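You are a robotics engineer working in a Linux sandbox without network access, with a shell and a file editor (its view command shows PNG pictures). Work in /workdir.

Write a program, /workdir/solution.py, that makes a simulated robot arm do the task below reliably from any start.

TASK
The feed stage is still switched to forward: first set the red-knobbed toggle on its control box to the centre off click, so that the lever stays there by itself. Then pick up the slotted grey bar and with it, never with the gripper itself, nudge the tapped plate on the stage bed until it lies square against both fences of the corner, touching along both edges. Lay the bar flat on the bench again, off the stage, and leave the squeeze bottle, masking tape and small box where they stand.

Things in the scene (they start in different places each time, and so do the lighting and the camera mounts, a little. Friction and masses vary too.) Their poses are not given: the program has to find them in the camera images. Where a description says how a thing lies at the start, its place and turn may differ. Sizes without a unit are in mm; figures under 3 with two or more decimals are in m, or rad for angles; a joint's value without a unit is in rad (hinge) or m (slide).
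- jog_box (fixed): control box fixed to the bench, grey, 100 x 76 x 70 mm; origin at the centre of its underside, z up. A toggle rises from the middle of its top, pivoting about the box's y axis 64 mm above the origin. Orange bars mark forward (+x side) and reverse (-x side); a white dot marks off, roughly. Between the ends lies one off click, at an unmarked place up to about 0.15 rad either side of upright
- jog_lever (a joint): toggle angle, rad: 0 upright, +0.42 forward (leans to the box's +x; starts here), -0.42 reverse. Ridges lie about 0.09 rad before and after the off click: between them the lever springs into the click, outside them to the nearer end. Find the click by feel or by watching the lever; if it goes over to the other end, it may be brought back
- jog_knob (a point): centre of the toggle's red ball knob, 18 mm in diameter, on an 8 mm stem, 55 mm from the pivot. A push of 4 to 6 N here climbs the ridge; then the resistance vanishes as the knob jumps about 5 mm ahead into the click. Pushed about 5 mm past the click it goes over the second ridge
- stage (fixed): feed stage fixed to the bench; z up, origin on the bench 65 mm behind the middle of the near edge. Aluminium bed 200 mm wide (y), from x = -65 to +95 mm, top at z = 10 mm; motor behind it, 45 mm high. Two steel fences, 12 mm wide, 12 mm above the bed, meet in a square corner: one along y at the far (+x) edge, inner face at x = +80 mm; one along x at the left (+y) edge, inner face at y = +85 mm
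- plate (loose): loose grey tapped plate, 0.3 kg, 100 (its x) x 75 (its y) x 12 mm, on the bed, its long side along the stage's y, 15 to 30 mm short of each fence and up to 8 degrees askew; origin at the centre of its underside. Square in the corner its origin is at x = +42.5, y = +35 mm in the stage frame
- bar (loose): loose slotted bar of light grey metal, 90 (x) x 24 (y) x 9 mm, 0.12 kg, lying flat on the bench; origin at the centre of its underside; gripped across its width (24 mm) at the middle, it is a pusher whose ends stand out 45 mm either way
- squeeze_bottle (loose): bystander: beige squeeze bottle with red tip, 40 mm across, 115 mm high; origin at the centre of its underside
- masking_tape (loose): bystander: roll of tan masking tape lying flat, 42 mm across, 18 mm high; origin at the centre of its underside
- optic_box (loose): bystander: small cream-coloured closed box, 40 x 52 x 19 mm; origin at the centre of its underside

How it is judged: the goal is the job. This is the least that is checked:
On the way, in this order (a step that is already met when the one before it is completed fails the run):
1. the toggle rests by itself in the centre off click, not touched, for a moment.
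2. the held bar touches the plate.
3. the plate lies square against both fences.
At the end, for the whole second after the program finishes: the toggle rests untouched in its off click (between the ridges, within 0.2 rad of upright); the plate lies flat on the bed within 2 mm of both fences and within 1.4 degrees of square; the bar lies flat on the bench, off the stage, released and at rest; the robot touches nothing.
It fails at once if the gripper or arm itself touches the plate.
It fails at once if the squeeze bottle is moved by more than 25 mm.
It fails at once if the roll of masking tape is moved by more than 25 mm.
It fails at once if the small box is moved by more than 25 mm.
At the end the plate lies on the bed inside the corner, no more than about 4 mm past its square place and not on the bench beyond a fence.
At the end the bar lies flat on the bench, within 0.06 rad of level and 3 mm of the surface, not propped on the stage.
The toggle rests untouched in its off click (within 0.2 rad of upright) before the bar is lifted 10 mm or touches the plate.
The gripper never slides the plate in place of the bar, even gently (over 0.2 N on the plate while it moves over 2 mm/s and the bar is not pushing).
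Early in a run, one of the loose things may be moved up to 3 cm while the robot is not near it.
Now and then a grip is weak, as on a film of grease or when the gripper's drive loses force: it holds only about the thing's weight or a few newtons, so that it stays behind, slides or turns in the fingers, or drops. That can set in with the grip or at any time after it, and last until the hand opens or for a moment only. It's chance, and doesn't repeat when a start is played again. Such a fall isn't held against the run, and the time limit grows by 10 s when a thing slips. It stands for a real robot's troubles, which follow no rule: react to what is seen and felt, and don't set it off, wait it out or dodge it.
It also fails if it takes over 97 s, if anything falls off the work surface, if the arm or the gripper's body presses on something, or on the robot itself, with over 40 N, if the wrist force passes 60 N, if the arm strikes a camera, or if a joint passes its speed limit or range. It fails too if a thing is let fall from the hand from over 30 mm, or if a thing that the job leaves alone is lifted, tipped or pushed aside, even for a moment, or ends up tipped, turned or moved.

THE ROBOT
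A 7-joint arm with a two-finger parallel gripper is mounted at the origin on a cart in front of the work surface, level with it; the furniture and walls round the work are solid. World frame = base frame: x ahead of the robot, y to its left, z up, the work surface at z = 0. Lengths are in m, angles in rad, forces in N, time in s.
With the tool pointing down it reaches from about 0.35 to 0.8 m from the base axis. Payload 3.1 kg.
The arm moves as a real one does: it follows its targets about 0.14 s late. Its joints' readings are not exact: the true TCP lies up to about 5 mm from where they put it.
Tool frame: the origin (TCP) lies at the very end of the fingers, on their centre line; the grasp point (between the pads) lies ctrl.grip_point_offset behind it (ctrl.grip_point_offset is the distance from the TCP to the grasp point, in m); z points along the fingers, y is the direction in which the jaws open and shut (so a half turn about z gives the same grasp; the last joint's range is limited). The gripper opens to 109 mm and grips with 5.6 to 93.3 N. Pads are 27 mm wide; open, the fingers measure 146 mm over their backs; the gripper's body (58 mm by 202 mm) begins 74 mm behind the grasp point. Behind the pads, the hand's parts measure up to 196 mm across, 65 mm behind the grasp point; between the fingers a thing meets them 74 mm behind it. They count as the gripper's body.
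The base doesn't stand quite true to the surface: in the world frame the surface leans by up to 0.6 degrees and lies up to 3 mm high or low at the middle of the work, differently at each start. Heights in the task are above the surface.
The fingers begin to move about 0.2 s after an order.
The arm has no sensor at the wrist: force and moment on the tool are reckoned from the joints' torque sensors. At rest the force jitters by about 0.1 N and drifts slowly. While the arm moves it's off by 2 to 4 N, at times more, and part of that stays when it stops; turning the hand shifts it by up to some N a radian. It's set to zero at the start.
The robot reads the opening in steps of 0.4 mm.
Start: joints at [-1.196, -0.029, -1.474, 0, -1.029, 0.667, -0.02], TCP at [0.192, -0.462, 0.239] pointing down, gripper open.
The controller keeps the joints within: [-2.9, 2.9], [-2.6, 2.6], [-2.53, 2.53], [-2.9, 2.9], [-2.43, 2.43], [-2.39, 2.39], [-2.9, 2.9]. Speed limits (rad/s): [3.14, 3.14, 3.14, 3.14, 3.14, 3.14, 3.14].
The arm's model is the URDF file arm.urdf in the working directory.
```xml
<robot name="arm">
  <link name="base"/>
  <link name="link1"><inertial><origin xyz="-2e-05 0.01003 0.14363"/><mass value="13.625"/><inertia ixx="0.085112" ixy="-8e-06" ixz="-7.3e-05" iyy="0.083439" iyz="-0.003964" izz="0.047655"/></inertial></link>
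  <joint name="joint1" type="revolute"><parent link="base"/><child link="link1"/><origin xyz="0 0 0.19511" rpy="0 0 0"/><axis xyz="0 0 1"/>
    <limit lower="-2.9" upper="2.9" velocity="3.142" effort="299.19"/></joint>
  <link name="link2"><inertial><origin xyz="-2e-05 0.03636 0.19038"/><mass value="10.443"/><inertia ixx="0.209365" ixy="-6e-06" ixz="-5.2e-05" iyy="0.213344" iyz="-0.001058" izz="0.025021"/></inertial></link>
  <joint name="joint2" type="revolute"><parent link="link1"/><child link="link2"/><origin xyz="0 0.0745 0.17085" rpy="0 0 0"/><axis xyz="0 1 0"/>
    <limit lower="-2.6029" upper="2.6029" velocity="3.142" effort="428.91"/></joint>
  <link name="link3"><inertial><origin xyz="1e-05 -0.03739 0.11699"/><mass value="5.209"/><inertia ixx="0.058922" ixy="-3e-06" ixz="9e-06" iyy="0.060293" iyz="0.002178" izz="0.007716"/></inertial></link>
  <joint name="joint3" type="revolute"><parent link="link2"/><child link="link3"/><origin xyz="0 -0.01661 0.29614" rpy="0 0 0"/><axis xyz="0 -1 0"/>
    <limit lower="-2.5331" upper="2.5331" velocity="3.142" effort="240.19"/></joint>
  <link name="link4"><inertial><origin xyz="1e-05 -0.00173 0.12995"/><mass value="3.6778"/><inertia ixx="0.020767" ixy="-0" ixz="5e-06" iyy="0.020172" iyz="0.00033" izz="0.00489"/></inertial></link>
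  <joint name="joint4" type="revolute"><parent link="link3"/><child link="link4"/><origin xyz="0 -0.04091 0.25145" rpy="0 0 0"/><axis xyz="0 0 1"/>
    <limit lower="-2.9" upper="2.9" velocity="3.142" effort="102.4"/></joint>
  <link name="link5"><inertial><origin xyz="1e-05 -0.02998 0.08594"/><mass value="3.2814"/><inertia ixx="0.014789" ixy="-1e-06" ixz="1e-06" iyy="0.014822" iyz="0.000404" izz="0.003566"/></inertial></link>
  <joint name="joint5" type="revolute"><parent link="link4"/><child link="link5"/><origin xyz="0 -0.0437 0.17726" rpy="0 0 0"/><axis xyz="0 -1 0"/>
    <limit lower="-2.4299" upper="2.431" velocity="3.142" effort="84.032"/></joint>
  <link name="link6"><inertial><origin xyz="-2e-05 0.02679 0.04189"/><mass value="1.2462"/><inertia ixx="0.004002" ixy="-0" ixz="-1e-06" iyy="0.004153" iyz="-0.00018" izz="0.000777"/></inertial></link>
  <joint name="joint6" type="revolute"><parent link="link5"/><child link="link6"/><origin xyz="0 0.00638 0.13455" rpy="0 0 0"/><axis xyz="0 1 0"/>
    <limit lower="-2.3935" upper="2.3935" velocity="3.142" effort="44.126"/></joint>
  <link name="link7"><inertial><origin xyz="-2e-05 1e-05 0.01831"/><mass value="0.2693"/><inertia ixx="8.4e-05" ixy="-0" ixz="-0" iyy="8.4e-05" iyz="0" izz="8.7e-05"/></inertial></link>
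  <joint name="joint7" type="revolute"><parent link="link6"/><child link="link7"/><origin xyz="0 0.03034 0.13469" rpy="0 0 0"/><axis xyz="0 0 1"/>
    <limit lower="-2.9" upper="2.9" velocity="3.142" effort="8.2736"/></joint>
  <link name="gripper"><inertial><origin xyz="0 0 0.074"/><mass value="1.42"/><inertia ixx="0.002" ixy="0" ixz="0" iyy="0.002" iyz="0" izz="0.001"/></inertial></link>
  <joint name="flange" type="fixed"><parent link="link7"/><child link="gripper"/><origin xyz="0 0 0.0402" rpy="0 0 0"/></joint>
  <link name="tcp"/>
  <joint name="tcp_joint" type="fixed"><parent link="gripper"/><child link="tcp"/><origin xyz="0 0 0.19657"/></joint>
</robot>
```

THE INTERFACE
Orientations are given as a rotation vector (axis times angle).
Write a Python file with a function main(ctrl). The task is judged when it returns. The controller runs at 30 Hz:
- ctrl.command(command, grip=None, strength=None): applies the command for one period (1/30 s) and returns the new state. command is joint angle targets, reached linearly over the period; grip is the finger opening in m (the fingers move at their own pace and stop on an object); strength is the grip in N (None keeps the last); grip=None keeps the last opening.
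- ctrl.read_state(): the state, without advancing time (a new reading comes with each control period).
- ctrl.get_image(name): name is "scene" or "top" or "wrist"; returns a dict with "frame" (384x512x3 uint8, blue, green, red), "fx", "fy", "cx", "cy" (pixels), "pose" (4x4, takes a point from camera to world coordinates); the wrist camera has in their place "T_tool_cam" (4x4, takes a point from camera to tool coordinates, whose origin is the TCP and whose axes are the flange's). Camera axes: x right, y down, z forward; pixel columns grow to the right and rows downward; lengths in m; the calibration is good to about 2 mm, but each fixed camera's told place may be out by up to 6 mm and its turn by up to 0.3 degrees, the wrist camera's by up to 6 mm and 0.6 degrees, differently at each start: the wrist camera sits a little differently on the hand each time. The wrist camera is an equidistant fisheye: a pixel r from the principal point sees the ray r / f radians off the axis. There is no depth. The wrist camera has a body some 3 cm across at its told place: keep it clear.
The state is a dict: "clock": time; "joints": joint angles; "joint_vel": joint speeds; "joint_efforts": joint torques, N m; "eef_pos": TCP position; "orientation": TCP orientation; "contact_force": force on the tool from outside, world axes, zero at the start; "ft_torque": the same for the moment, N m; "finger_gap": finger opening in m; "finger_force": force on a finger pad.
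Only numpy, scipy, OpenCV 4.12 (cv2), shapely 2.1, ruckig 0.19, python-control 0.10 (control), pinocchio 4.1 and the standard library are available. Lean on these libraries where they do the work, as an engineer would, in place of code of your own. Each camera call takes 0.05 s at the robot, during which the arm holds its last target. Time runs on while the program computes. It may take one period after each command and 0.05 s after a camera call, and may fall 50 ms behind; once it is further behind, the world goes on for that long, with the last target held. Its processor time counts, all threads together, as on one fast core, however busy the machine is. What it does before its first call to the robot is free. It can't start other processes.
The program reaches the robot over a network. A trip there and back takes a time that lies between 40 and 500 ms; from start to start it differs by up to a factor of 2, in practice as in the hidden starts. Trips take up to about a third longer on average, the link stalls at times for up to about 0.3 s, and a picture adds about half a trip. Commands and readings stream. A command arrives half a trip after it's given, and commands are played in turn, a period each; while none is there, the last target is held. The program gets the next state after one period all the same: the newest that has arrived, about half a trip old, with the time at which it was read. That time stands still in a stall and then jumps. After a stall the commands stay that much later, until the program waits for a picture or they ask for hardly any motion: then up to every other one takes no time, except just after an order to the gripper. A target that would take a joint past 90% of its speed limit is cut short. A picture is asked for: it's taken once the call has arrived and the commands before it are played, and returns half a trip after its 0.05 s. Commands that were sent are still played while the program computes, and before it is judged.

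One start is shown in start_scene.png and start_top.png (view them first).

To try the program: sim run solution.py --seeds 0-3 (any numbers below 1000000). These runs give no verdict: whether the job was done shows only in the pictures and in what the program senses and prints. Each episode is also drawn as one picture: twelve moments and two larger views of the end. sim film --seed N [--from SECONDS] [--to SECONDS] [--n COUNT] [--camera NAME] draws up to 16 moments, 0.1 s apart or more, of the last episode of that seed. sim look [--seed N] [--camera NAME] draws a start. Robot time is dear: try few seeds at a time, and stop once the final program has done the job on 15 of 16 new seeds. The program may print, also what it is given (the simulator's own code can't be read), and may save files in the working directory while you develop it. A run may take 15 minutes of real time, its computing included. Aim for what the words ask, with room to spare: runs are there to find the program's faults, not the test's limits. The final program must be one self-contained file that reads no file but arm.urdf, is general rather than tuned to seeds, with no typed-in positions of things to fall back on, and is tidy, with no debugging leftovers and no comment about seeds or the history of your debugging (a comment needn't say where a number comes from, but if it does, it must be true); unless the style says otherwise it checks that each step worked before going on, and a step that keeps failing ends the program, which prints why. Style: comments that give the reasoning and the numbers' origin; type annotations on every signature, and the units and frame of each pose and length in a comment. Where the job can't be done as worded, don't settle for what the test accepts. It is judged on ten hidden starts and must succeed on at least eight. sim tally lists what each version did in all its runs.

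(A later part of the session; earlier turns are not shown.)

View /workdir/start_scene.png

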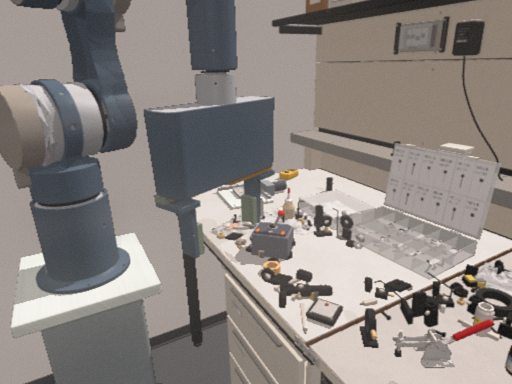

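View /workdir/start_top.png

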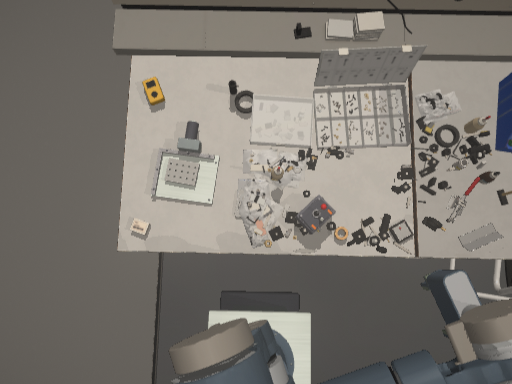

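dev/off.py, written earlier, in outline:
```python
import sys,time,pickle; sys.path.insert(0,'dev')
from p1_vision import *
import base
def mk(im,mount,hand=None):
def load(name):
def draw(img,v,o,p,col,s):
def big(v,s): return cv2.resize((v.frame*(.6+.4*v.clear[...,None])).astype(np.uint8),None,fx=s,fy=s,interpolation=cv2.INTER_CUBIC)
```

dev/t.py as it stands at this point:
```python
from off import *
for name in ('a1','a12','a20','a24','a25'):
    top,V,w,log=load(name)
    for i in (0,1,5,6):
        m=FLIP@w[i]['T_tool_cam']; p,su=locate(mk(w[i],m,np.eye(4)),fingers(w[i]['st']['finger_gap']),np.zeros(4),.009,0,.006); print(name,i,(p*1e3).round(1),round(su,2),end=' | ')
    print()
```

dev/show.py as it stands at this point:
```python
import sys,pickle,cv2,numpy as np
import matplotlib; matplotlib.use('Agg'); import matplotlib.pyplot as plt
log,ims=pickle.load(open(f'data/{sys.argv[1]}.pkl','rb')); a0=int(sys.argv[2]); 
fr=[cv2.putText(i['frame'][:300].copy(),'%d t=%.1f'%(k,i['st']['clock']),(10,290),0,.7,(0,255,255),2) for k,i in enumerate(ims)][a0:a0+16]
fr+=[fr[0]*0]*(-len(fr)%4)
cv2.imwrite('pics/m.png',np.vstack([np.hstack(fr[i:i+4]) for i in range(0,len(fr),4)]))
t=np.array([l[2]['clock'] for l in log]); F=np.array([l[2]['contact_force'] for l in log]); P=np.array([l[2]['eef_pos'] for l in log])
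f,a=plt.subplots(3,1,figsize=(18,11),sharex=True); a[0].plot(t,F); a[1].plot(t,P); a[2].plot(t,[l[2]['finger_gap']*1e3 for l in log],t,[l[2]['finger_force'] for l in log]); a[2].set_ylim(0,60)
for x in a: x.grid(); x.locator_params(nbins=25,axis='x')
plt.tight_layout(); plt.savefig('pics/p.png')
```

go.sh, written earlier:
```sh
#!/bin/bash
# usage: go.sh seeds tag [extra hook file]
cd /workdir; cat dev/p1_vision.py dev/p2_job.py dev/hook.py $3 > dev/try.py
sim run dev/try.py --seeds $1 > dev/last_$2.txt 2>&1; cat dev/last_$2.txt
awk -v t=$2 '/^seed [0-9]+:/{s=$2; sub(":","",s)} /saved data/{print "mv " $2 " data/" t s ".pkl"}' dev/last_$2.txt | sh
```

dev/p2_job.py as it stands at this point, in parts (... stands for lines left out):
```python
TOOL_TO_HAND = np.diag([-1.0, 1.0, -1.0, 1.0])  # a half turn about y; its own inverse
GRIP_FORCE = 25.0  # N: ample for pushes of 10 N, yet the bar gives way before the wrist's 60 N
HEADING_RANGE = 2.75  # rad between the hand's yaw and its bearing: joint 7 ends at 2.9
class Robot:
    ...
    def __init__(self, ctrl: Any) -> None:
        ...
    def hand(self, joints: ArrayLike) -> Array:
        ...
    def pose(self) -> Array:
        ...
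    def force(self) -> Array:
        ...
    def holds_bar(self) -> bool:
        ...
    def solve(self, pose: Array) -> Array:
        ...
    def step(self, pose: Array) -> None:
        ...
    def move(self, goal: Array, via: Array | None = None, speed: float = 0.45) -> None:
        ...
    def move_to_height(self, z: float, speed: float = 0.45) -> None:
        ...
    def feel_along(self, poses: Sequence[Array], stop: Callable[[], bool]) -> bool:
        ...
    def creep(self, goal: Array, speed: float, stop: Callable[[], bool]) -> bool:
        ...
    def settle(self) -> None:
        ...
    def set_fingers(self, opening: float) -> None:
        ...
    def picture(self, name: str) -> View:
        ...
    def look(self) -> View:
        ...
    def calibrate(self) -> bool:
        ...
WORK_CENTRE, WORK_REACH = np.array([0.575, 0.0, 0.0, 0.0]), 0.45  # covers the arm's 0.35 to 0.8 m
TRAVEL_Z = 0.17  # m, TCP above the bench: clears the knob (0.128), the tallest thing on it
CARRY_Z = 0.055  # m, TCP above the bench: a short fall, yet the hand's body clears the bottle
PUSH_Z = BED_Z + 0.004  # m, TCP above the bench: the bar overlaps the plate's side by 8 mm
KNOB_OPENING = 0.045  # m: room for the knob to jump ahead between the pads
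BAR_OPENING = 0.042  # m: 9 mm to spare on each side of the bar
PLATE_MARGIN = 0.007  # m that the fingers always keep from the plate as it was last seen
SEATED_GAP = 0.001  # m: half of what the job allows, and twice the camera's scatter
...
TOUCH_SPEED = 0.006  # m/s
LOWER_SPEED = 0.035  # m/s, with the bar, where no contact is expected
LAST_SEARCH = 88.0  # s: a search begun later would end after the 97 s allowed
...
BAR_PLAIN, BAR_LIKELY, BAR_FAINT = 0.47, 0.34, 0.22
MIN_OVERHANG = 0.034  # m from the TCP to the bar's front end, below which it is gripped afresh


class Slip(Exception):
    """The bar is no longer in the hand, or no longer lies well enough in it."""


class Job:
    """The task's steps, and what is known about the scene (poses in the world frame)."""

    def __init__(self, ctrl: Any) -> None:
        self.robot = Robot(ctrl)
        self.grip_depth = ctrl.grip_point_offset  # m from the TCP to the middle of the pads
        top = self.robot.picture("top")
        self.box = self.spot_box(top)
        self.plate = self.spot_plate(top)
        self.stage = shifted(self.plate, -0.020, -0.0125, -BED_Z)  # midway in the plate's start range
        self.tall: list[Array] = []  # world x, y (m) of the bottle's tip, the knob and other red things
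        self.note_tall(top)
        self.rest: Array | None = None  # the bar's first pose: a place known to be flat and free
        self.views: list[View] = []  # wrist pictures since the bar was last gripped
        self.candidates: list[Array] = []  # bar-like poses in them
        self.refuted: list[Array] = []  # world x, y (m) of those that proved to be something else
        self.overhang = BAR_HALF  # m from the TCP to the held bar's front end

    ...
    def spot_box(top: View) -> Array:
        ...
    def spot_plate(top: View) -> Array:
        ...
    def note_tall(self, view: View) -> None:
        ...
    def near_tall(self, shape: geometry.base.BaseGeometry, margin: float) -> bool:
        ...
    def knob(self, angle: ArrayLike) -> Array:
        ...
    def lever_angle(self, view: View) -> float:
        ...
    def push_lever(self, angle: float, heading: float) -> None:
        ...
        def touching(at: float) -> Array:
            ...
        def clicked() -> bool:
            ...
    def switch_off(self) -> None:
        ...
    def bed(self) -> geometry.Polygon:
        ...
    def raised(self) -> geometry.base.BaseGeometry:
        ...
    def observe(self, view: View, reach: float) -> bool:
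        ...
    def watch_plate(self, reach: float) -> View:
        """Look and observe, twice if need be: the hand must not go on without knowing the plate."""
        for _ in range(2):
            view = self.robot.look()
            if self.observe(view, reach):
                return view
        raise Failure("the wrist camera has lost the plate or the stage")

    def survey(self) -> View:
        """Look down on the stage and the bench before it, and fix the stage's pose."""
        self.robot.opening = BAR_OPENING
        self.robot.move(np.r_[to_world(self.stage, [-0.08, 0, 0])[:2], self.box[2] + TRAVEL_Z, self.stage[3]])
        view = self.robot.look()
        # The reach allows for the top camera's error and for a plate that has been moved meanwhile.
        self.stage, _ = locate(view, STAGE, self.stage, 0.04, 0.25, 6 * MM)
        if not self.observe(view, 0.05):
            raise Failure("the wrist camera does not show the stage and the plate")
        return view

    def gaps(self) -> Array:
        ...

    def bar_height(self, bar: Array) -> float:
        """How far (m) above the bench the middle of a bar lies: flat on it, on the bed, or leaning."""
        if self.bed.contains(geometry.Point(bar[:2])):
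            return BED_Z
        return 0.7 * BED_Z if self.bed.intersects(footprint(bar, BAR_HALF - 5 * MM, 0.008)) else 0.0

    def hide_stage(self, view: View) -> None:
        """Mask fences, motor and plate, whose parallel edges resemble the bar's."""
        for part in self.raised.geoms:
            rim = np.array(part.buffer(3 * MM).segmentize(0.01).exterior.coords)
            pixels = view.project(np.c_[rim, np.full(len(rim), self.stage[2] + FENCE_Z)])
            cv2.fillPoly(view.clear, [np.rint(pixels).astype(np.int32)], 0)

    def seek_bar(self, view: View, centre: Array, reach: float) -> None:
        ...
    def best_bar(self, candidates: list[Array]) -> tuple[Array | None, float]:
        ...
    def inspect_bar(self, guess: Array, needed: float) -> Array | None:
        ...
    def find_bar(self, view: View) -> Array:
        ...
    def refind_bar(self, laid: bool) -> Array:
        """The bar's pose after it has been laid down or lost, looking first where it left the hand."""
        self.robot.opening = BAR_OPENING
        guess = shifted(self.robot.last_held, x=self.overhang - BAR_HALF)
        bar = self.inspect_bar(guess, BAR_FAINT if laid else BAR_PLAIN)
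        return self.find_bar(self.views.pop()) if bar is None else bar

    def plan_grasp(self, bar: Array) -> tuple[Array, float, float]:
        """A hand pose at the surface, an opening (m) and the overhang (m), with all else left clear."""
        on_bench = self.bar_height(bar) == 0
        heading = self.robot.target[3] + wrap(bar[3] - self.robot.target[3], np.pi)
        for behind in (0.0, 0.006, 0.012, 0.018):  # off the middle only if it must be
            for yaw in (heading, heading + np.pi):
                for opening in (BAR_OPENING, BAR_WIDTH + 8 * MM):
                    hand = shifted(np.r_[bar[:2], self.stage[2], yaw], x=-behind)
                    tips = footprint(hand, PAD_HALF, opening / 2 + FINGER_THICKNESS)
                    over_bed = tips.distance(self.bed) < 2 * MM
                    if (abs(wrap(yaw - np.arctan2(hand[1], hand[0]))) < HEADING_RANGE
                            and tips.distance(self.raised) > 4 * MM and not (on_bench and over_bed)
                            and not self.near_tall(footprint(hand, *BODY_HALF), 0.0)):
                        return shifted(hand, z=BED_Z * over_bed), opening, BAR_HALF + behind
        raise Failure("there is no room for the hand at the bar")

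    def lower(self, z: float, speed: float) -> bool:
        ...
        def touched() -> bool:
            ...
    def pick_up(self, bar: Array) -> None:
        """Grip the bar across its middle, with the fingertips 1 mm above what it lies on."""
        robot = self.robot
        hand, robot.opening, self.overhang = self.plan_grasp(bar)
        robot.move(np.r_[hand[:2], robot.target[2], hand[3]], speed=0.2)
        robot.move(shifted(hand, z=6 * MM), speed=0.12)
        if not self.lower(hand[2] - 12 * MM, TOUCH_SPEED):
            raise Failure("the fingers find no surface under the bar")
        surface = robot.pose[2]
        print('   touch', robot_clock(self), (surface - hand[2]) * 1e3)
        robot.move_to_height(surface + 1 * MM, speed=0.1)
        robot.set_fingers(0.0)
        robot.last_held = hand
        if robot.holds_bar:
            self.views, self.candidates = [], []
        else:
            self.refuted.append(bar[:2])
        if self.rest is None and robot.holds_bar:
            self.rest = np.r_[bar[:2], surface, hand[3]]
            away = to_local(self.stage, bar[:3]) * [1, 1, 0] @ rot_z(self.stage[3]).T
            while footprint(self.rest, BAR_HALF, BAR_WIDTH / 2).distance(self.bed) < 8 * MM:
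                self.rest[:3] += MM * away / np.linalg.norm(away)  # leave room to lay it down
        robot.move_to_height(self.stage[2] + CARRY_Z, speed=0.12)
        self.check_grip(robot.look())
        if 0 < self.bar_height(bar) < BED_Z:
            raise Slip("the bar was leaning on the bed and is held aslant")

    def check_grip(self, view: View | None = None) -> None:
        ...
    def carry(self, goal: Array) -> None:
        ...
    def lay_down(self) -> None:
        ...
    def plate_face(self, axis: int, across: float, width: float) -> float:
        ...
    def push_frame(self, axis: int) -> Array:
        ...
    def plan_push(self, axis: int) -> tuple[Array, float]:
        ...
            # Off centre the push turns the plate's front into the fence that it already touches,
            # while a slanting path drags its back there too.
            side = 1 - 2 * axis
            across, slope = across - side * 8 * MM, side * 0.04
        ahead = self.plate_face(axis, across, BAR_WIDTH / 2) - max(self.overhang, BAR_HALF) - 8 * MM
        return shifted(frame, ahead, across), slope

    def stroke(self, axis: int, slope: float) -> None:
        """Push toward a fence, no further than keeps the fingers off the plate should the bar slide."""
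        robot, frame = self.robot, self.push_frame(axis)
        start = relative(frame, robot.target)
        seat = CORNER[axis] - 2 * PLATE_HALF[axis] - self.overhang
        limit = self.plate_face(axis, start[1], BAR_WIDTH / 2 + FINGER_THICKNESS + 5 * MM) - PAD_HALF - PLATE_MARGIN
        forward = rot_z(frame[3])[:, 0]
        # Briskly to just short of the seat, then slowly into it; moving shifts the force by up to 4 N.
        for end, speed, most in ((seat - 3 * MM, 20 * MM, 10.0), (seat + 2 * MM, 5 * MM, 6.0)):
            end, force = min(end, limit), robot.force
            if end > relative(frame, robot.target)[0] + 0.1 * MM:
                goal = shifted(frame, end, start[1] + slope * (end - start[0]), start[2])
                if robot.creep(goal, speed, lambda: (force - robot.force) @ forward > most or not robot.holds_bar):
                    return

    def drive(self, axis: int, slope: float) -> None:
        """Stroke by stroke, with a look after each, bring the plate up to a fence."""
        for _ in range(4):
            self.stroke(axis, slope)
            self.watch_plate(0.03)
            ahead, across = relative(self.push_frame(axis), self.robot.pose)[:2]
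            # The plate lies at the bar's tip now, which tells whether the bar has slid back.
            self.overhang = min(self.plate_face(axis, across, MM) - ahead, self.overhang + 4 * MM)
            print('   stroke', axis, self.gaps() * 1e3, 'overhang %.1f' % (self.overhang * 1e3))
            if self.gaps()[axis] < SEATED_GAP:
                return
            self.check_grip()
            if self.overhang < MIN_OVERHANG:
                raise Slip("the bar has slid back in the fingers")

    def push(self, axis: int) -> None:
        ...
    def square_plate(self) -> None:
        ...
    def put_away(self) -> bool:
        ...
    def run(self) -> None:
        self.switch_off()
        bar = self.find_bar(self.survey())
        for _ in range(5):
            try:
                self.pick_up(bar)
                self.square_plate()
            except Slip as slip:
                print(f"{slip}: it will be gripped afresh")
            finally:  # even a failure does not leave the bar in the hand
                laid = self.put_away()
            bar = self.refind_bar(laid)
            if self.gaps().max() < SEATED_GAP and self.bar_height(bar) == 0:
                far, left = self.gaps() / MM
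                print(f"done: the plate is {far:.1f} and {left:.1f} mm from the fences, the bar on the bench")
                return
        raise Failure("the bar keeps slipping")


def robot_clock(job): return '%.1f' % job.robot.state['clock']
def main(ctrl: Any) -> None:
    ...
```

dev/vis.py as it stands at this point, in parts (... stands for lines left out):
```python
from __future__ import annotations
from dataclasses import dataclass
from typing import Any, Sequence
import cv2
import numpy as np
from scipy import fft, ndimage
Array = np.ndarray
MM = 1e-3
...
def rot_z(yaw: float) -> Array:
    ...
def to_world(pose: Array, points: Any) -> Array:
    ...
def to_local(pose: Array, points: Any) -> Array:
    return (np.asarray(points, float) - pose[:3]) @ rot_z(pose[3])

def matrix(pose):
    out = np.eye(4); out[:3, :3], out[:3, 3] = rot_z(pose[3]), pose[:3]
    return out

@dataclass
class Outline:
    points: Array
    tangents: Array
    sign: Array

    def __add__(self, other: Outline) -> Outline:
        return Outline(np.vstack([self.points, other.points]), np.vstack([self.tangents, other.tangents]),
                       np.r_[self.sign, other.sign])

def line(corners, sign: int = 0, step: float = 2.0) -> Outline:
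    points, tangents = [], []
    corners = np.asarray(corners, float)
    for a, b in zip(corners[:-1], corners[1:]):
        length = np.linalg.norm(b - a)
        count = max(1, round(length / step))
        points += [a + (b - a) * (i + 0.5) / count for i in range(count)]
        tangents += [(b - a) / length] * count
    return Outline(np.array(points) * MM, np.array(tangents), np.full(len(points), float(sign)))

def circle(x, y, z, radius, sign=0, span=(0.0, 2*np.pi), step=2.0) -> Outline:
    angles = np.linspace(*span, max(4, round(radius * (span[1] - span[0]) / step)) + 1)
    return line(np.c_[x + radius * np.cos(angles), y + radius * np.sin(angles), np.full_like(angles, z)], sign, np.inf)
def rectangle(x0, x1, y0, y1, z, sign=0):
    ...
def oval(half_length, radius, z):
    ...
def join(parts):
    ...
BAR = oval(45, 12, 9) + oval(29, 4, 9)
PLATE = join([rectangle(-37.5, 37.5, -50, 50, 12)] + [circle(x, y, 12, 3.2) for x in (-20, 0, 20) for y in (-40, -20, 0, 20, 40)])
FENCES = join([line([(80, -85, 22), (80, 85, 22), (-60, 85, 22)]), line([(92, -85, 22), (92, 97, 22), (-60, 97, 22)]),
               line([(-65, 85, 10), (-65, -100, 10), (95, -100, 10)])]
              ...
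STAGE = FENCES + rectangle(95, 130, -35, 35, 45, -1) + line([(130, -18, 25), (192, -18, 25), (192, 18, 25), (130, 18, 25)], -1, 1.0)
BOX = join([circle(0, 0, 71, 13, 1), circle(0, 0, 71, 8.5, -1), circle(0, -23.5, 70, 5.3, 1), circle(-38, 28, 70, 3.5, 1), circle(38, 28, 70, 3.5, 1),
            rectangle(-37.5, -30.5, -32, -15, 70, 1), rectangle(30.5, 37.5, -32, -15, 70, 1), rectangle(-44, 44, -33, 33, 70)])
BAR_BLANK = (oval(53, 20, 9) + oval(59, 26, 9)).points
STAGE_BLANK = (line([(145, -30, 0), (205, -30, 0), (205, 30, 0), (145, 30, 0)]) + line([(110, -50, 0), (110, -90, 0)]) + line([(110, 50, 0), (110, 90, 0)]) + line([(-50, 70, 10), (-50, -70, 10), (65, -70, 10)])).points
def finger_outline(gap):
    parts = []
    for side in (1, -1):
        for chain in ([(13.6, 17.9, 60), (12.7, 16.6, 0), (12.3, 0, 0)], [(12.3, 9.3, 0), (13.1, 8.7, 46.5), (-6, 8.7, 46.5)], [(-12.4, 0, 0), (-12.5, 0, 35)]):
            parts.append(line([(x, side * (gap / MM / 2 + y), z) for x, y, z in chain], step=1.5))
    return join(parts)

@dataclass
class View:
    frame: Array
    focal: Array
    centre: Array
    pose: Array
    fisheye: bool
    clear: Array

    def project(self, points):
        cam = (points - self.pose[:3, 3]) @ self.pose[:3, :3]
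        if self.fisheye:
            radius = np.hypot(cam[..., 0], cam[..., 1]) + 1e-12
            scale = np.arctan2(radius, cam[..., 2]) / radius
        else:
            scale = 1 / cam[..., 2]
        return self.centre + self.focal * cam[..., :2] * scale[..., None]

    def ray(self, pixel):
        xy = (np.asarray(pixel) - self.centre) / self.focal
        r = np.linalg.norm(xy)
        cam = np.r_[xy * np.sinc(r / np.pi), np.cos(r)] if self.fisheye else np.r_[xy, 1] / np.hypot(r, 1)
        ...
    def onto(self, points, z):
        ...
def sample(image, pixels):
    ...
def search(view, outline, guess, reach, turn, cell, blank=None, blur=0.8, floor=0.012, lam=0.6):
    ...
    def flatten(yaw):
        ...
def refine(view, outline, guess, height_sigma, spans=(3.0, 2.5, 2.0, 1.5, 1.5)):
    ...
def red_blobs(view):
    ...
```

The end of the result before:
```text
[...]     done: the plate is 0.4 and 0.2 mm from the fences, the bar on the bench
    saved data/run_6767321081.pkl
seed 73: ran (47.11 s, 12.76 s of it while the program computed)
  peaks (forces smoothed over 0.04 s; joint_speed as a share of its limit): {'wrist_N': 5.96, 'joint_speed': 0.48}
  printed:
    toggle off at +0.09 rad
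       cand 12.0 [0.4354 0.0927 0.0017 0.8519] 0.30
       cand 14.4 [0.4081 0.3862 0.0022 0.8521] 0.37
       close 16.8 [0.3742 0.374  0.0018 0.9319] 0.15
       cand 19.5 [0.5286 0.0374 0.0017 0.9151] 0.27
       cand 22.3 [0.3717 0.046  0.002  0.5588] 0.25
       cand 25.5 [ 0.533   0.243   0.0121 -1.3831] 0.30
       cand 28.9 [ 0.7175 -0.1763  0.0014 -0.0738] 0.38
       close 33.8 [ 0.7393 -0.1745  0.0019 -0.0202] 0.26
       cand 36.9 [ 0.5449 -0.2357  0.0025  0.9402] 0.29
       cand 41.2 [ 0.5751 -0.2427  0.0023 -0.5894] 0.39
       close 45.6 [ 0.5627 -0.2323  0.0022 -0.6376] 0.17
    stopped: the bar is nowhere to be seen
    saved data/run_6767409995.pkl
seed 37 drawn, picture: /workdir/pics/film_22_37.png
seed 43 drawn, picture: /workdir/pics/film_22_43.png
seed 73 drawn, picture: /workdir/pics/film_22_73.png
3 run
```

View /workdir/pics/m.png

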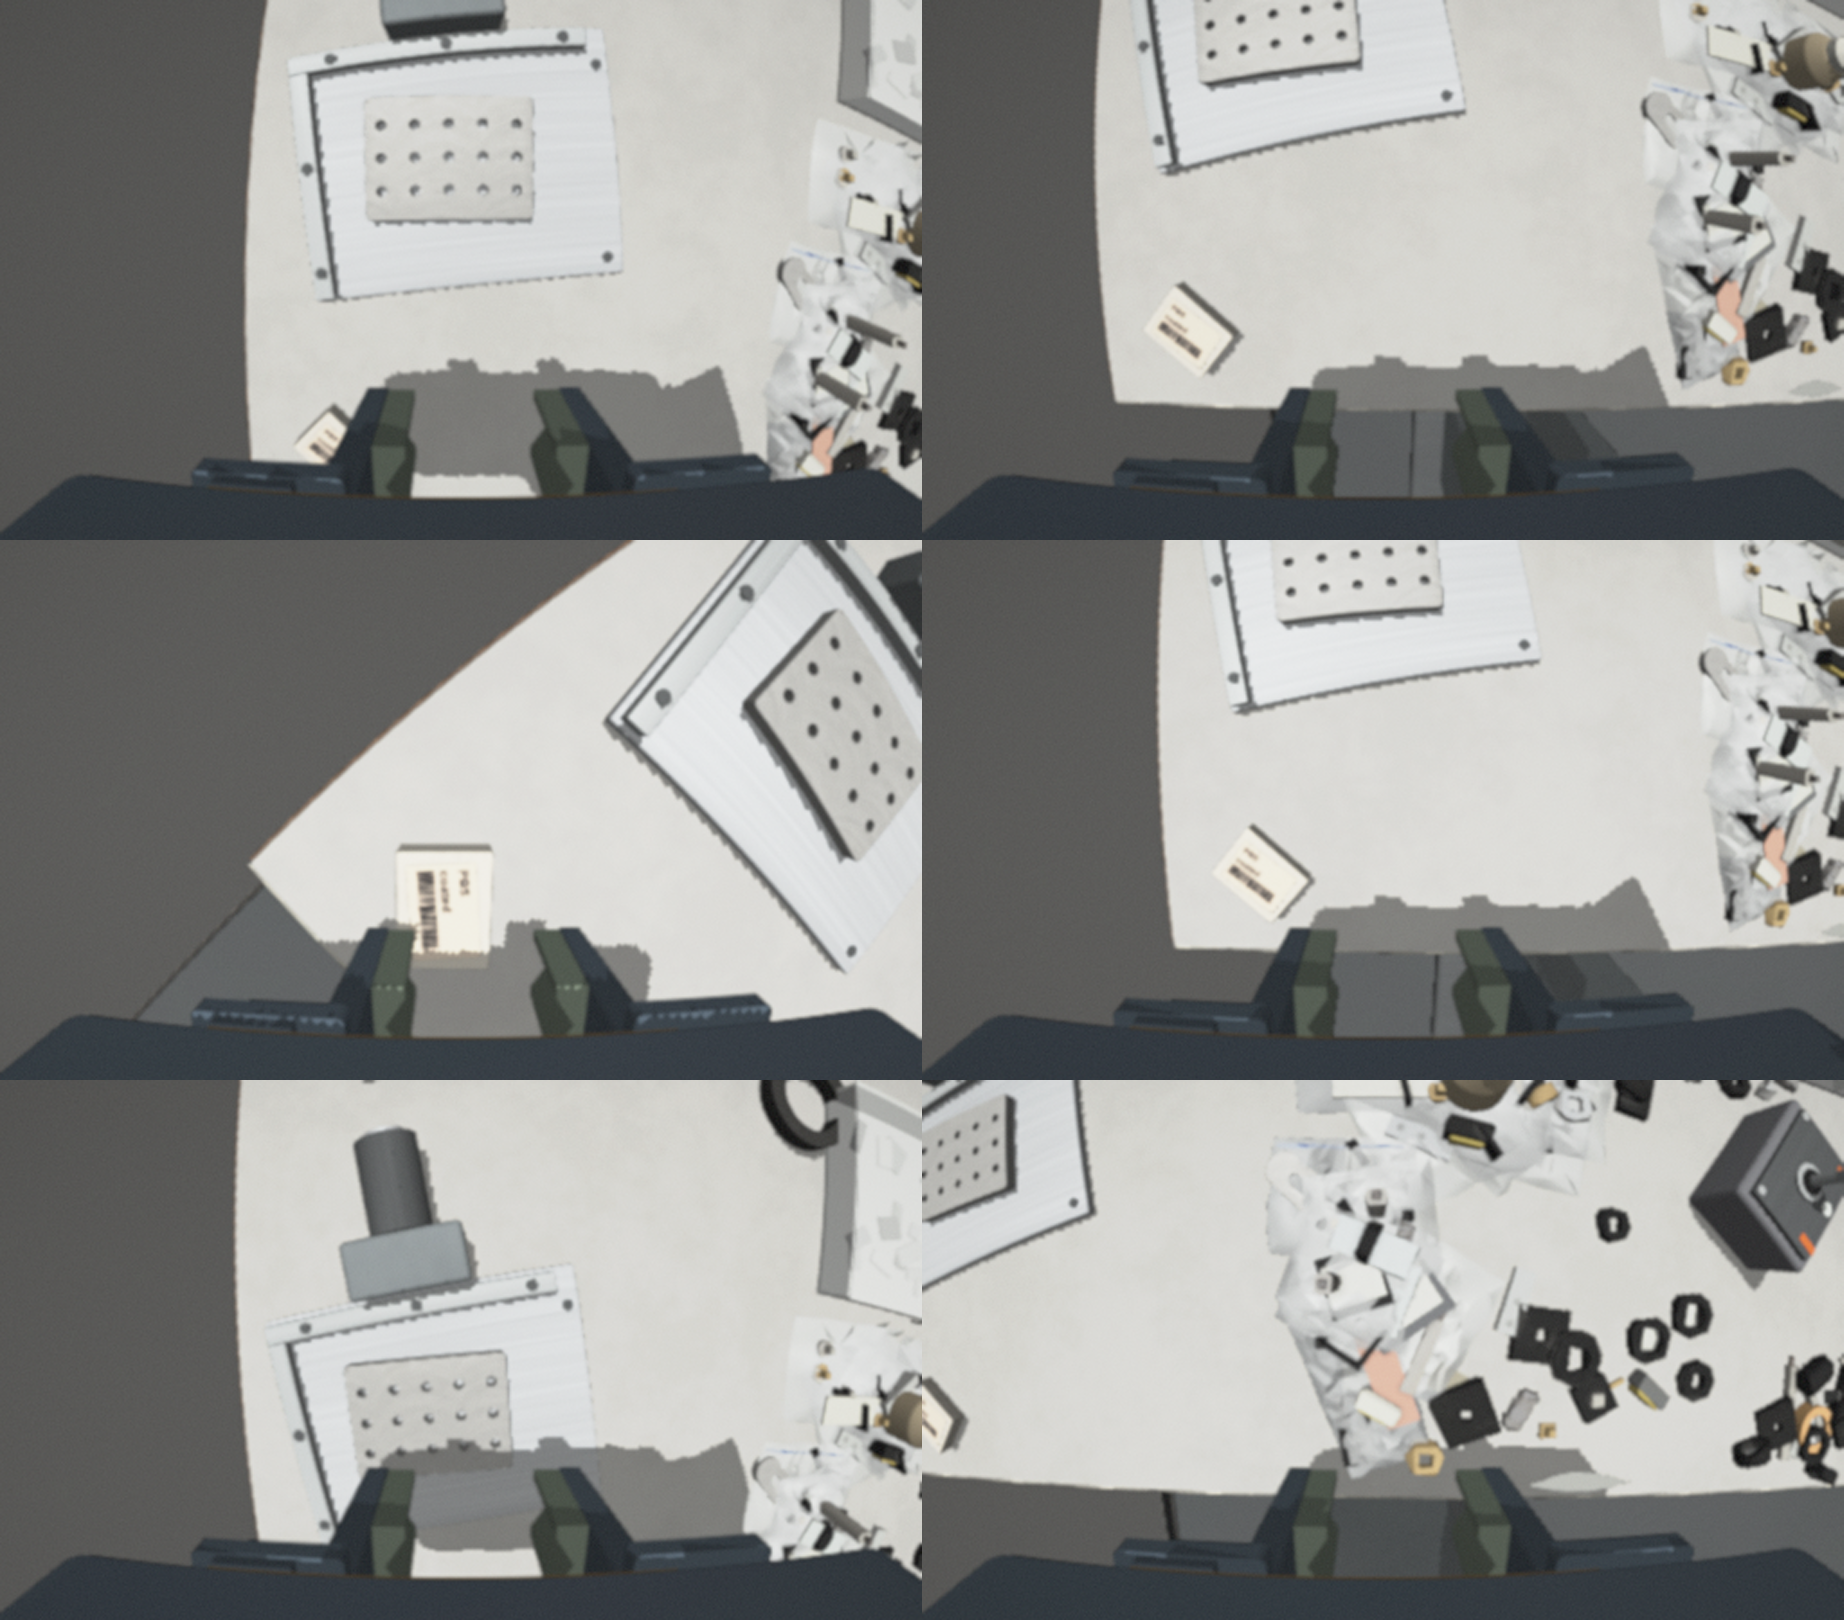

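```bash
cd /workdir; cat > dev/t.py <<'E'
from off import *
top,V,w,log=load('e73'); p=np.array([0.5286,0.0374,0.0017,0.9151]); out=[]
for v in V[3:]:
    q,_=locate(v,BAR,p,.004,.1,.001); l=bar_likeness(v,q); l2=bar_likeness(v,refine(v,BAR,p,.001)[0]); print(q,l,l2)
    if l is not None: out.append(orth(v,p,.009,.07,.0004)[0].clip(0,255).astype(np.uint8))
cv2.imwrite('pics/m.png',np.hstack(out[:5]))
E
python dev/t.py; grep -A28 "seed 43: ran" dev/last_e.txt | cut -c1-130;  python dev/show.py e37 30 2>/dev/null; python - <<'E'
import pickle,numpy as np
log,ims=pickle.load(open('/workdir/data/e37.pkl','rb'))
for l in log:
    s=l[2]
    if 19<s['clock']<20.2: print(round(s['clock'],2),s['contact_force'].round(1),round(s['eef_pos'][2]*1e3,1),round(s['finger_force'],1))
E
```

View /workdir/pics/m.png

```text
[0.5261 0.0397 0.0013 0.8506] 0.3027364416588448 0.2475275599246078
[0.5286 0.0372 0.0015 0.9158] 0.2807374407788079 0.2807374407788079
[0.5239 0.0327 0.0017 0.8151] None None
[0.5281 0.0371 0.0016 0.9041] 0.2720580887347263 0.27180147773925567
[0.523  0.041  0.0012 0.847 ] 0.3210229406321296 0.11003868828773067
[0.5262 0.042  0.0011 0.7711] 0.24617631812678795 0.10627734077331837
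[0.5292 0.0424 0.0019 0.9099] None None
[0.5246 0.0334 0.0017 0.8151] None None
[0.5312 0.0396 0.0015 1.0213] 0.1857790792073033 0.12974991684102102
[0.5352 0.041  0.0027 1.0343] 0.0 0.0
[0.5238 0.0326 0.0017 0.8151] None None
seed 43: ran (55.25 s, 2.55 s of it while the program computed)
  peaks (forces smoothed over 0.04 s; joint_speed as a share of its limit): {'wrist_N': 11.72, 'joint_speed': 0.55}
  printed:
    toggle off at -0.03 rad
       obs 11.1 [0.5879 0.2043 0.0042 0.128 ] 0.91 [ 21.292    8.0113  10.0181 -69.0476] 0.56
       cand 11.1 [ 0.5304  0.1416  0.0106 -1.204 ] 0.39
       cand 13.7 [ 0.4347  0.0779  0.0039 -1.0531] 0.47
       close 16.7 [ 0.4337  0.0801  0.0043 -1.0254] 0.44
       touch 20.2 -0.5495358354455958
       held 22.8 [  0.2877   0.0371  -0.8523 -11.9304] 0.77 0.77
       gaps [24.6577 29.5759]
       obs 25.1 [0.5874 0.2054 0.0042 0.1284] 0.84 [ 20.8535   8.4614  10.0636 -65.6319] 0.66
       held 25.1 [ 1.9394  0.259  -1.0058 -7.4251] 0.60 0.71
       obs 29.2 [0.5866 0.2058 0.0039 0.1294] 0.75 [42.421   9.2926 10.0733 -1.2622] 0.66
       stroke 0 [ 0.1421 25.7547] overhang 45.5
       obs 31.4 [0.587  0.2053 0.004  0.1282] 0.82 [42.4663  9.1024 10.0425 -0.3522] 0.59
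       gaps [ 0.0513 25.9108]
       obs 33.5 [0.5868 0.2068 0.003  0.1278] 0.74 [42.2497  9.2424 10.0349  4.5016] 0.64
       held 33.5 [ -0.8372   0.5002  -1.1504 -23.5299] 0.49 0.73
       obs 37.8 [0.5865 0.2068 0.003  0.1287] 0.69 [42.2655 34.1551 10.0712  1.8808] 0.58
       stroke 1 [0.3285 0.9155] overhang 45.7
       obs 40.0 [0.5867 0.2068 0.0032 0.1286] 0.73 [42.3587 33.9025 10.0263  3.5711] 0.67
       gaps [0.3199 1.2314]
       obs 41.4 [0.5866 0.2072 0.0031 0.1288] 0.71 [42.3098 33.8229 10.0279  2.9411] 0.65
       held 41.4 [ 0.141   0.424  -1.1618 -7.1778] 0.71 0.71
       obs 44.9 [0.5865 0.2069 0.003  0.1285] 0.68 [42.2552 34.9013 10.054   2.0571] 0.57
       stroke 1 [0.3477 0.1758] overhang 45.6
       obs 47.0 [0.5867 0.2066 0.0031 0.1283] 0.75 [42.3904 34.9797 10.0257  4.9793] 0.61
       gaps [0.3586 0.207 ]
19.02 [ 3.9 -5.   0.4] 3.4 0.0
19.06 [ 3.7 -4.9  0.4] 3.1 0.0
19.09 [ 3.7 -4.7  0.2] 2.9 0.0
19.12 [ 3.7 -4.5  0.1] 2.6 0.0
19.16 [ 3.7 -4.4  0.3] 2.4 0.0
19.19 [ 3.8 -4.3  0.5] 2.2 0.0
19.23 [ 3.9 -4.3  0.4] 2.0 0.0
19.26 [ 3.9 -4.5  0.6] 1.8 0.0
19.29 [ 3.7 -4.6  0.6] 1.6 0.0
19.32 [ 3.7 -4.5  0.5] 1.4 0.0
19.36 [ 3.5 -4.6  0.8] 1.2 0.0
19.38 [ 3.6 -4.5  0.9] 1.1 0.0
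19.43 [ 3.3 -4.4  3.6] 0.8 1.7
19.45 [ 3.  -4.3  3.9] 0.8 1.5
19.49 [ 2.4 -4.4  7.2] 0.8 3.4
19.52 [ 2.1 -4.2  7.4] 0.8 3.3
19.56 [ 1.5 -4.  10.2] 0.8 4.9
19.59 [ 1.3 -4.  10.8] 0.8 5.1
19.62 [ 1.3 -4.  11.3] 0.8 5.4
19.66 [ 1.3 -4.  11.2] 0.8 5.4
19.69 [ 1.2 -4.  11.1] 0.8 5.4
19.73 [ 1.2 -4.  11.2] 0.8 5.4
19.76 [ 1.2 -4.  11.1] 0.8 5.4
19.78 [ 1.2 -3.9 11. ] 0.8 5.3
19.82 [ 1.4 -4.   9.2] 0.8 4.4
19.85 [ 1.6 -4.1  8. ] 0.8 3.7
19.89 [ 2.  -4.2  5.8] 0.8 2.6
19.93 [ 2.4 -4.3  4.6] 0.8 2.0
19.96 [ 2.6 -4.3  3.9] 0.8 1.6
19.99 [ 2.8 -4.3  3.1] 0.8 1.3
20.02 [ 3.1 -4.4  2.3] 0.9 0.9
20.06 [ 3.3 -4.2  1.6] 0.9 0.5
20.08 [ 3.4 -4.1  1. ] 0.9 0.2
20.12 [ 3.5 -4.   0.6] 0.9 0.0
20.15 [ 3.3 -4.1  0.6] 1.0 0.0
20.19 [ 3.5 -3.9  0.4] 1.1 0.0
```

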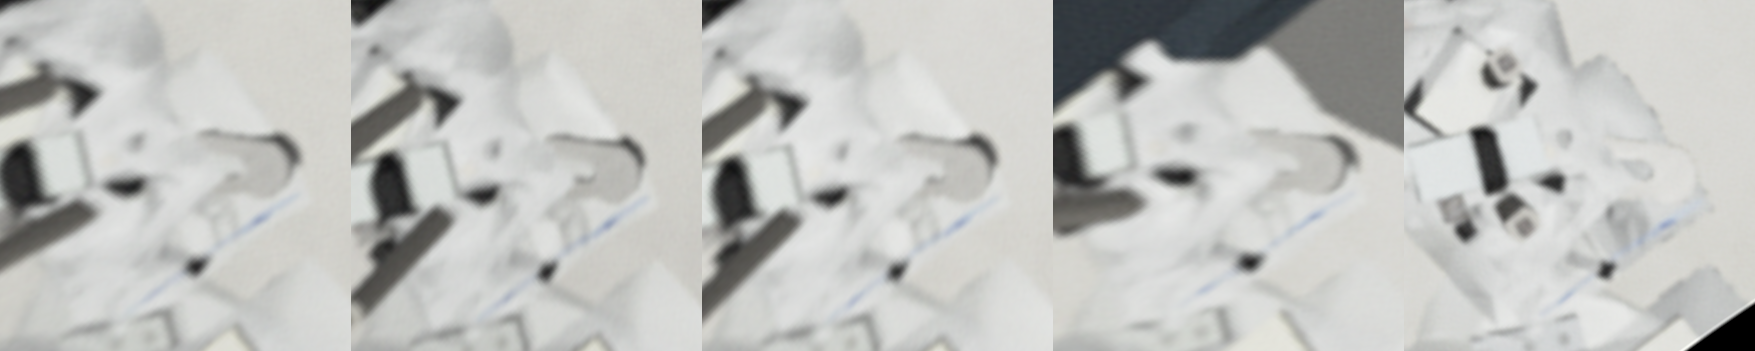

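```bash
cd /workdir; python - <<'E'
def rep(a,b):
    global s
    assert s.count(a)==1,a
    s=s.replace(a,b)
def between(a,b,new):
    global s
    i=s.index(a); j=s.index(b,i); s=s[:i]+new+s[j:]
s=open('dev/p2_job.py').read()
between("    def hide_stage(","    def plan_grasp(",'''    def add_view(self, view: View) -> None:
        """Keep a picture as evidence of the bar, without fences and plate, whose edges mimic it."""
        for part in self.raised.geoms:
            rim = np.array(part.buffer(3 * MM).segmentize(0.01).exterior.coords)
            pixels = view.project(np.c_[rim, np.full(len(rim), self.stage[2] + FENCE_Z)])
            cv2.fillPoly(view.clear, [np.rint(pixels).astype(np.int32)], 0)
        self.note_tall(view)
        self.views.append(view)

    def propose_bars(self, centre: Array, reach: float) -> list[Candidate]:
        """Bar-like poses in the newest picture, within reach (m) of a place (world x, y in m)."""
        view, found = self.views[-1], []
        cell = 1.2 * (view.eye[2] - self.stage[2]) / view.focal[0]
        for guess, _ in search(view, BAR_TOP, np.r_[centre, self.stage[2], 0.0], reach, np.pi / 2, cell,
                               count=int(3 + 60 * reach)):
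            if 0.33 < np.hypot(*guess[:2]) < 0.82:  # within the arm's reach
                guess[2] += self.bar_height(guess)
                pose, _ = locate(view, BAR, guess, 8 * MM, 0.1, 1 * MM)
                if (bar_likeness(view, pose) or 0.0) > 0.15:
                    found.append(Candidate(pose, []))
        return found

    def best_bar(self, candidates: list[Candidate], needed: float) -> Array | None:
        """The pose that the pictures agree on best, if it has the needed likeness."""
        best = None
        for candidate in candidates:
            merit = candidate.merit(self.views)
            refuted = any(np.linalg.norm(candidate.pose[:2] - place) < 0.02 for place in self.refuted)
            if merit > needed and (merit > BAR_PLAIN or not refuted):
                best, needed = candidate.pose, merit
        print('   best', robot_clock(self), best, '%.2f' % needed)
        return best

    def inspect_bar(self, guess: Array, needed: float) -> Array | None:
        """Hover with a supposed bar just ahead of the fingers; its pose, if likeness is as needed."""
        robot = self.robot
        heading = self.stage[3] + np.pi / 4  # of the bar's two ends, the one nearer to both pushes
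        heading += wrap(guess[3] - heading, np.pi)
        hand = shifted(np.r_[guess[:2], self.stage[2] + CARRY_Z, heading], x=-0.02)
        if self.near_tall(geometry.MultiPoint([robot.target[:2], hand[:2]]).convex_hull, 0.055):
            robot.move_to_height(self.stage[2] + TRAVEL_Z)
            robot.move(np.r_[hand[:2], robot.target[2], heading])
            if self.near_tall(footprint(hand, PAD_HALF, 0.04), 0.015):
                hand[2] = robot.target[2]
        robot.move(hand, speed=0.3)
        self.add_view(robot.look())
        return self.best_bar(self.propose_bars(guess[:2], 0.04) + [Candidate(guess, [])], needed)

    def find_bar(self) -> Array:
        """Search the newest picture, then the bench from the stage outward; confirm from close by."""
        robot = self.robot
        front = np.maximum(to_world(self.stage, [-0.19, -0.03, 0])[:2], [0.36, -np.inf])
        tiles = [np.array([x, y]) for x in (0.40, 0.60) for y in (-0.3, 0.0, 0.3)]  # the arm's reach
        tiles.sort(key=lambda tile: np.linalg.norm(tile - front))
        candidates: list[Candidate] = []
        # The longer no plain bar shows, the likelier it is that a faint one is the real one.
        for place, needed in [(None, BAR_PLAIN), (front, BAR_LIKELY)] + [(t, BAR_FAINT) for t in tiles]:
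            if robot.state["clock"] > LAST_SEARCH:
                break
            if place is not None:
                robot.move_to_height(self.stage[2] + TRAVEL_Z)
                robot.move(np.r_[place, robot.target[2], 0.0])
                self.add_view(robot.look())
            centre = to_world(robot.target, [0.03, 0, 0])[:2]  # the middle of what the hand leaves in view
            candidates += self.propose_bars(centre, 0.7 * (self.views[-1].eye[2] - self.stage[2]))
            guess = self.best_bar(candidates, needed)
            if guess is not None:
                bar = self.inspect_bar(guess, min(needed, BAR_LIKELY))
                if bar is not None:
                    return bar
                self.refuted.append(guess[:2])
        raise Failure("the bar is nowhere to be seen")

    def refind_bar(self, laid: bool) -> Array:
        """The bar's pose after it has been laid down or lost, looking first where it left the hand."""
        self.robot.opening = BAR_OPENING
        guess = shifted(self.robot.last_held, x=self.overhang - BAR_HALF)
        guess[2] = self.stage[2] + self.bar_height(guess)
        bar = self.inspect_bar(guess, BAR_FAINT if laid else BAR_PLAIN)
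        return self.find_bar() if bar is None else bar

''')
rep("""        self.add_view(robot.look())
        return self.best_bar(self.propose_bars(guess[:2], 0.04) + [Candidate(guess, [])], needed)
""","""        self.add_view(robot.look())
        closer = Candidate(refine(self.views[-1], BAR, guess, 1 * MM)[0], [])
        return self.best_bar(self.propose_bars(guess[:2], 0.04) + [closer], needed)
""")
rep("        self.candidates: list[Array] = []  # bar-like poses in them\n","")
rep("# world x, y (m) of those that proved to be something else","# world x, y (m) of supposed bars that proved to be none")
rep("self.views, self.candidates = [], []","self.views = []")
rep('''class Job:
''','''@dataclass
class Candidate:
    """A pose at which the bar may lie."""

    pose: Array
    ratings: list[float | None]  # its likeness in each picture so far

    def merit(self, views: list[View]) -> float:
        """The mean likeness; the newest picture alone may decide, as the bar can have been moved."""
        self.ratings += [bar_likeness(view, refine(view, BAR, self.pose, 1 * MM)[0])
                         for view in views[len(self.ratings):]]
        rated = [rating for rating in self.ratings if rating is not None]
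        return max(np.mean(rated or [0.0]), (self.ratings[-1] or 0.0) - 0.12)


class Job:
''')
rep("    def survey(self) -> View:","    def survey(self) -> None:")
rep("""stage and the plate")
        return view
""","""stage and the plate")
        self.add_view(view)
""")
rep("        bar = self.find_bar(self.survey())\n","        self.survey()\n        bar = self.find_bar()\n")
rep('''    def stroke(self, axis: int, slope: float) -> None:
        """Push toward a fence, no further than keeps the fingers off the plate should the bar slide."""
''','''    def stroke(self, axis: int, slope: float) -> bool:
        """Push toward a fence; returns whether the stroke was long enough to press the plate home.

        It ends where the fingers would still be clear of the plate had the bar slid right back.
        """
''')
rep("""or not robot.holds_bar):
                    return
""","""or not robot.holds_bar):
                    return True
        return limit > seat + 1 * MM
""")
rep("            self.stroke(axis, slope)\n","            home = self.stroke(axis, slope)\n")
rep("            if self.gaps()[axis] < SEATED_GAP:\n","            if home and self.gaps()[axis] < SEATED_GAP:\n")
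open('dev/p2_job.py','w').write(s)
E
cat > dev/drop.py <<'E'

_PLANS = __PLANS__
_cmd = _Tap.command
def _faulty(s, q, grip=None, strength=None):
    if not hasattr(s, 'plan'): s.plan = list(_PLANS); s.t0 = None; s.until = -1; s.now = 0; s.armed = True
    if grip == 0 and s.t0 is None and s.armed: s.t0 = s.now; s.armed = False
    if grip: s.armed = True; s.t0 = None
    if s.t0 is not None and s.plan and s.now - s.t0 > s.plan[0]:
        s.plan.pop(0); s.t0 = None; s.until = s.now + .45; print('   INJECT drop', round(s.now, 1), s.c.read_state()['eef_pos'])
    st = _cmd(s, q, grip=.028 if s.now < s.until and grip == 0 else grip, strength=strength); s.now = st['clock']; return st
_Tap.command = _faulty
E
inj(){ sed "s/__PLANS__/$2/" dev/drop.py > dev/drop_i.py; dev/go.sh $1 f dev/drop_i.py | grep -v -e obs -e "  gaps" -e drawn -e saved; }
dev/go.sh 73 g | grep -v -e obs -e "  gaps"; inj 2 "[3.9]"; inj 7 "[12.0]"; inj 9 "[0.9,7.0]"
```

```text
seed 73: ran (94.18 s, 20.58 s of it while the program computed)
  peaks (forces smoothed over 0.04 s; joint_speed as a share of its limit): {'wrist_N': 14.01, 'joint_speed': 0.72}
  printed:
    toggle off at +0.09 rad
       best 12.0 None 0.47
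       best 14.3 [0.408  0.3863 0.0021 0.8504] 0.37
       best 16.8 None 0.34
       best 19.5 [0.3745 0.0428 0.0019 0.3991] 0.28
       best 22.5 [0.3738 0.043  0.0021 0.4055] 0.24
       touch 25.9 0.5427848028341957
    the bar is not in the hand: it will be gripped afresh
       best 29.4 None 0.47
       best 29.4 None 0.47
       best 33.1 None 0.34
       best 35.3 [ 0.4428 -0.0429  0.0022 -0.5443] 0.23
       best 38.5 [ 0.4435 -0.0357  0.0022 -0.4889] 0.26
       touch 42.2 1.1360838442513903
    the bar is not in the hand: it will be gripped afresh
       best 45.8 None 0.47
       best 45.8 None 0.47
       best 50.1 None 0.34
       best 52.6 [ 0.5362  0.2507  0.0118 -1.396 ] 0.24
       best 56.2 None 0.22
       best 59.8 [0.4072 0.0156 0.0025 1.1022] 0.23
       best 63.5 [0.4077 0.0169 0.0029 1.1161] 0.23
       touch 67.6 0.9834512585605475
    the bar is not in the hand: it will be gripped afresh
       best 71.1 None 0.47
       best 71.1 None 0.47
       best 76.3 None 0.34
       best 79.5 [ 0.4591  0.0026  0.0017 -1.223 ] 0.22
       best 83.6 [0.4317 0.0448 0.002  0.3772] 0.24
       touch 88.7 1.2023160208106014
    the bar is not in the hand: it will be gripped afresh
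       best 92.2 None 0.47
    stopped: the bar is nowhere to be seen
    saved data/run_6905721264.pkl
seed 73 drawn, picture: /workdir/pics/film_23_73.png
1 run
seed 2: ran (55.92 s, 10.46 s of it while the program computed)
  peaks (forces smoothed over 0.04 s; joint_speed as a share of its limit): {'wrist_N': 9.97, 'joint_speed': 0.57}
  printed:
    toggle off at +0.07 rad
       best 11.7 None 0.47
       best 13.9 None 0.34
       best 15.6 [0.5517 0.2301 0.0122 1.3986] 0.30
       best 18.4 [0.5524 0.23   0.012  1.4035] 0.27
       touch 21.8 0.9175105383400217
    the bar is not in the hand: it will be gripped afresh
       best 25.2 None 0.47
       best 25.2 [ 0.4057  0.2341  0.0008 -0.8518] 0.62
       best 28.8 None 0.34
       best 31.6 None 0.34
       best 33.5 [0.5188 0.0585 0.0024 0.013 ] 0.27
       best 36.6 [ 0.52    0.0583  0.0024 -0.007 ] 0.23
       touch 40.5 -0.5132517937566734
    the bar is not in the hand: it will be gripped afresh
       best 44.1 None 0.47
       best 44.1 None 0.47
       best 48.4 None 0.34
       best 50.6 [0.5658 0.315  0.012  1.3704] 0.24
       best 53.8 [0.5667 0.3153 0.0116 1.3984] 0.23
    stopped: there is no room for the hand at the bar
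1 run
seed 7: ran (72.18 s, 2.91 s of it while the program computed)
  peaks (forces smoothed over 0.04 s; joint_speed as a share of its limit): {'wrist_N': 12.53, 'joint_speed': 0.55}
  printed:
    toggle off at -0.02 rad
       best 12.1 [0.479  0.1198 0.0038 0.0612] 0.67
       best 14.5 [0.4805 0.1199 0.0034 0.0476] 0.49
       touch 18.0 -0.12570907016718966
       held 20.6 [ 0.81    0.08   -0.7462 -0.0232] 0.75 0.75
       held 22.6 [ 0.7448  0.145  -0.8102 -1.6654] 0.74 0.75
       stroke 0 [ 4.1221 18.4472] overhang 46.0
       stroke 0 [ 0.1916 18.5259] overhang 45.9
       INJECT drop 30.5 [0.5812 0.2947 0.0754]
    the bar is not in the hand: it will be gripped afresh
       best 33.5 None 0.47
       best 33.5 [0.5479 0.2686 0.01   0.0706] 0.50
       best 35.6 [0.5473 0.2684 0.0096 0.0498] 0.45
       touch 39.0 0.23109351144114804
       held 41.4 [-0.1363  0.1342 -1.023  -5.7484] 0.62 0.62
    the bar was leaning on the bed and is held aslant: it will be gripped afresh
       best 48.3 [0.4813 0.1192 0.0057 0.0341] 0.36
       touch 51.9 -1.2901124310491932
       held 54.4 [-0.936   0.0071 -0.9903 -3.5987] 0.66 0.57
       held 56.8 [-1.0024  0.0875 -1.1447 -1.8569] 0.60 0.59
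       stroke 1 [0.6441 0.2613] overhang 44.4
       best 70.6 [0.4796 0.1197 0.0044 0.0604] 0.34
    done: the plate is 0.5 and 0.2 mm from the fences, the bar on the bench
1 run
seed 9: ran (54.16 s, 1.79 s of it while the program computed)
  peaks (forces smoothed over 0.04 s; joint_speed as a share of its limit): {'wrist_N': 12.81, 'joint_speed': 0.56}
  printed:
    toggle off at +0.10 rad
       best 11.2 [ 0.5667  0.1513 -0.     -0.2734] 0.70
       best 13.5 [ 0.5659  0.1526  0.0002 -0.27  ] 0.61
       touch 16.7 1.546996838986527
       INJECT drop 18.0 [0.565  0.1523 0.0021]
    the bar is not in the hand: it will be gripped afresh
       best 20.3 [ 0.566   0.1543 -0.0005 -0.2655] 0.61
       touch 23.4 1.534756670999628
       held 25.9 [ 0.0081 -0.3545 -0.9599  4.1796] 0.76 0.79
       held 28.1 [-0.0279 -0.2913 -0.8117  6.4287] 0.77 0.75
       INJECT drop 30.8 [0.4594 0.3232 0.0141]
       stroke 0 [ 7.547  17.8499] overhang 40.1
       stroke 0 [ 0.0771 18.0863] overhang 40.1
       held 37.8 [-4.4039  0.2219 -1.0281 -3.0517] 0.77 0.77
       stroke 1 [0.2196 0.1557] overhang 40.2
       best 52.6 [ 0.5658  0.153  -0.0008 -0.2788] 0.54
    done: the plate is 0.2 and 0.2 mm from the fences, the bar on the bench
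1 run
```

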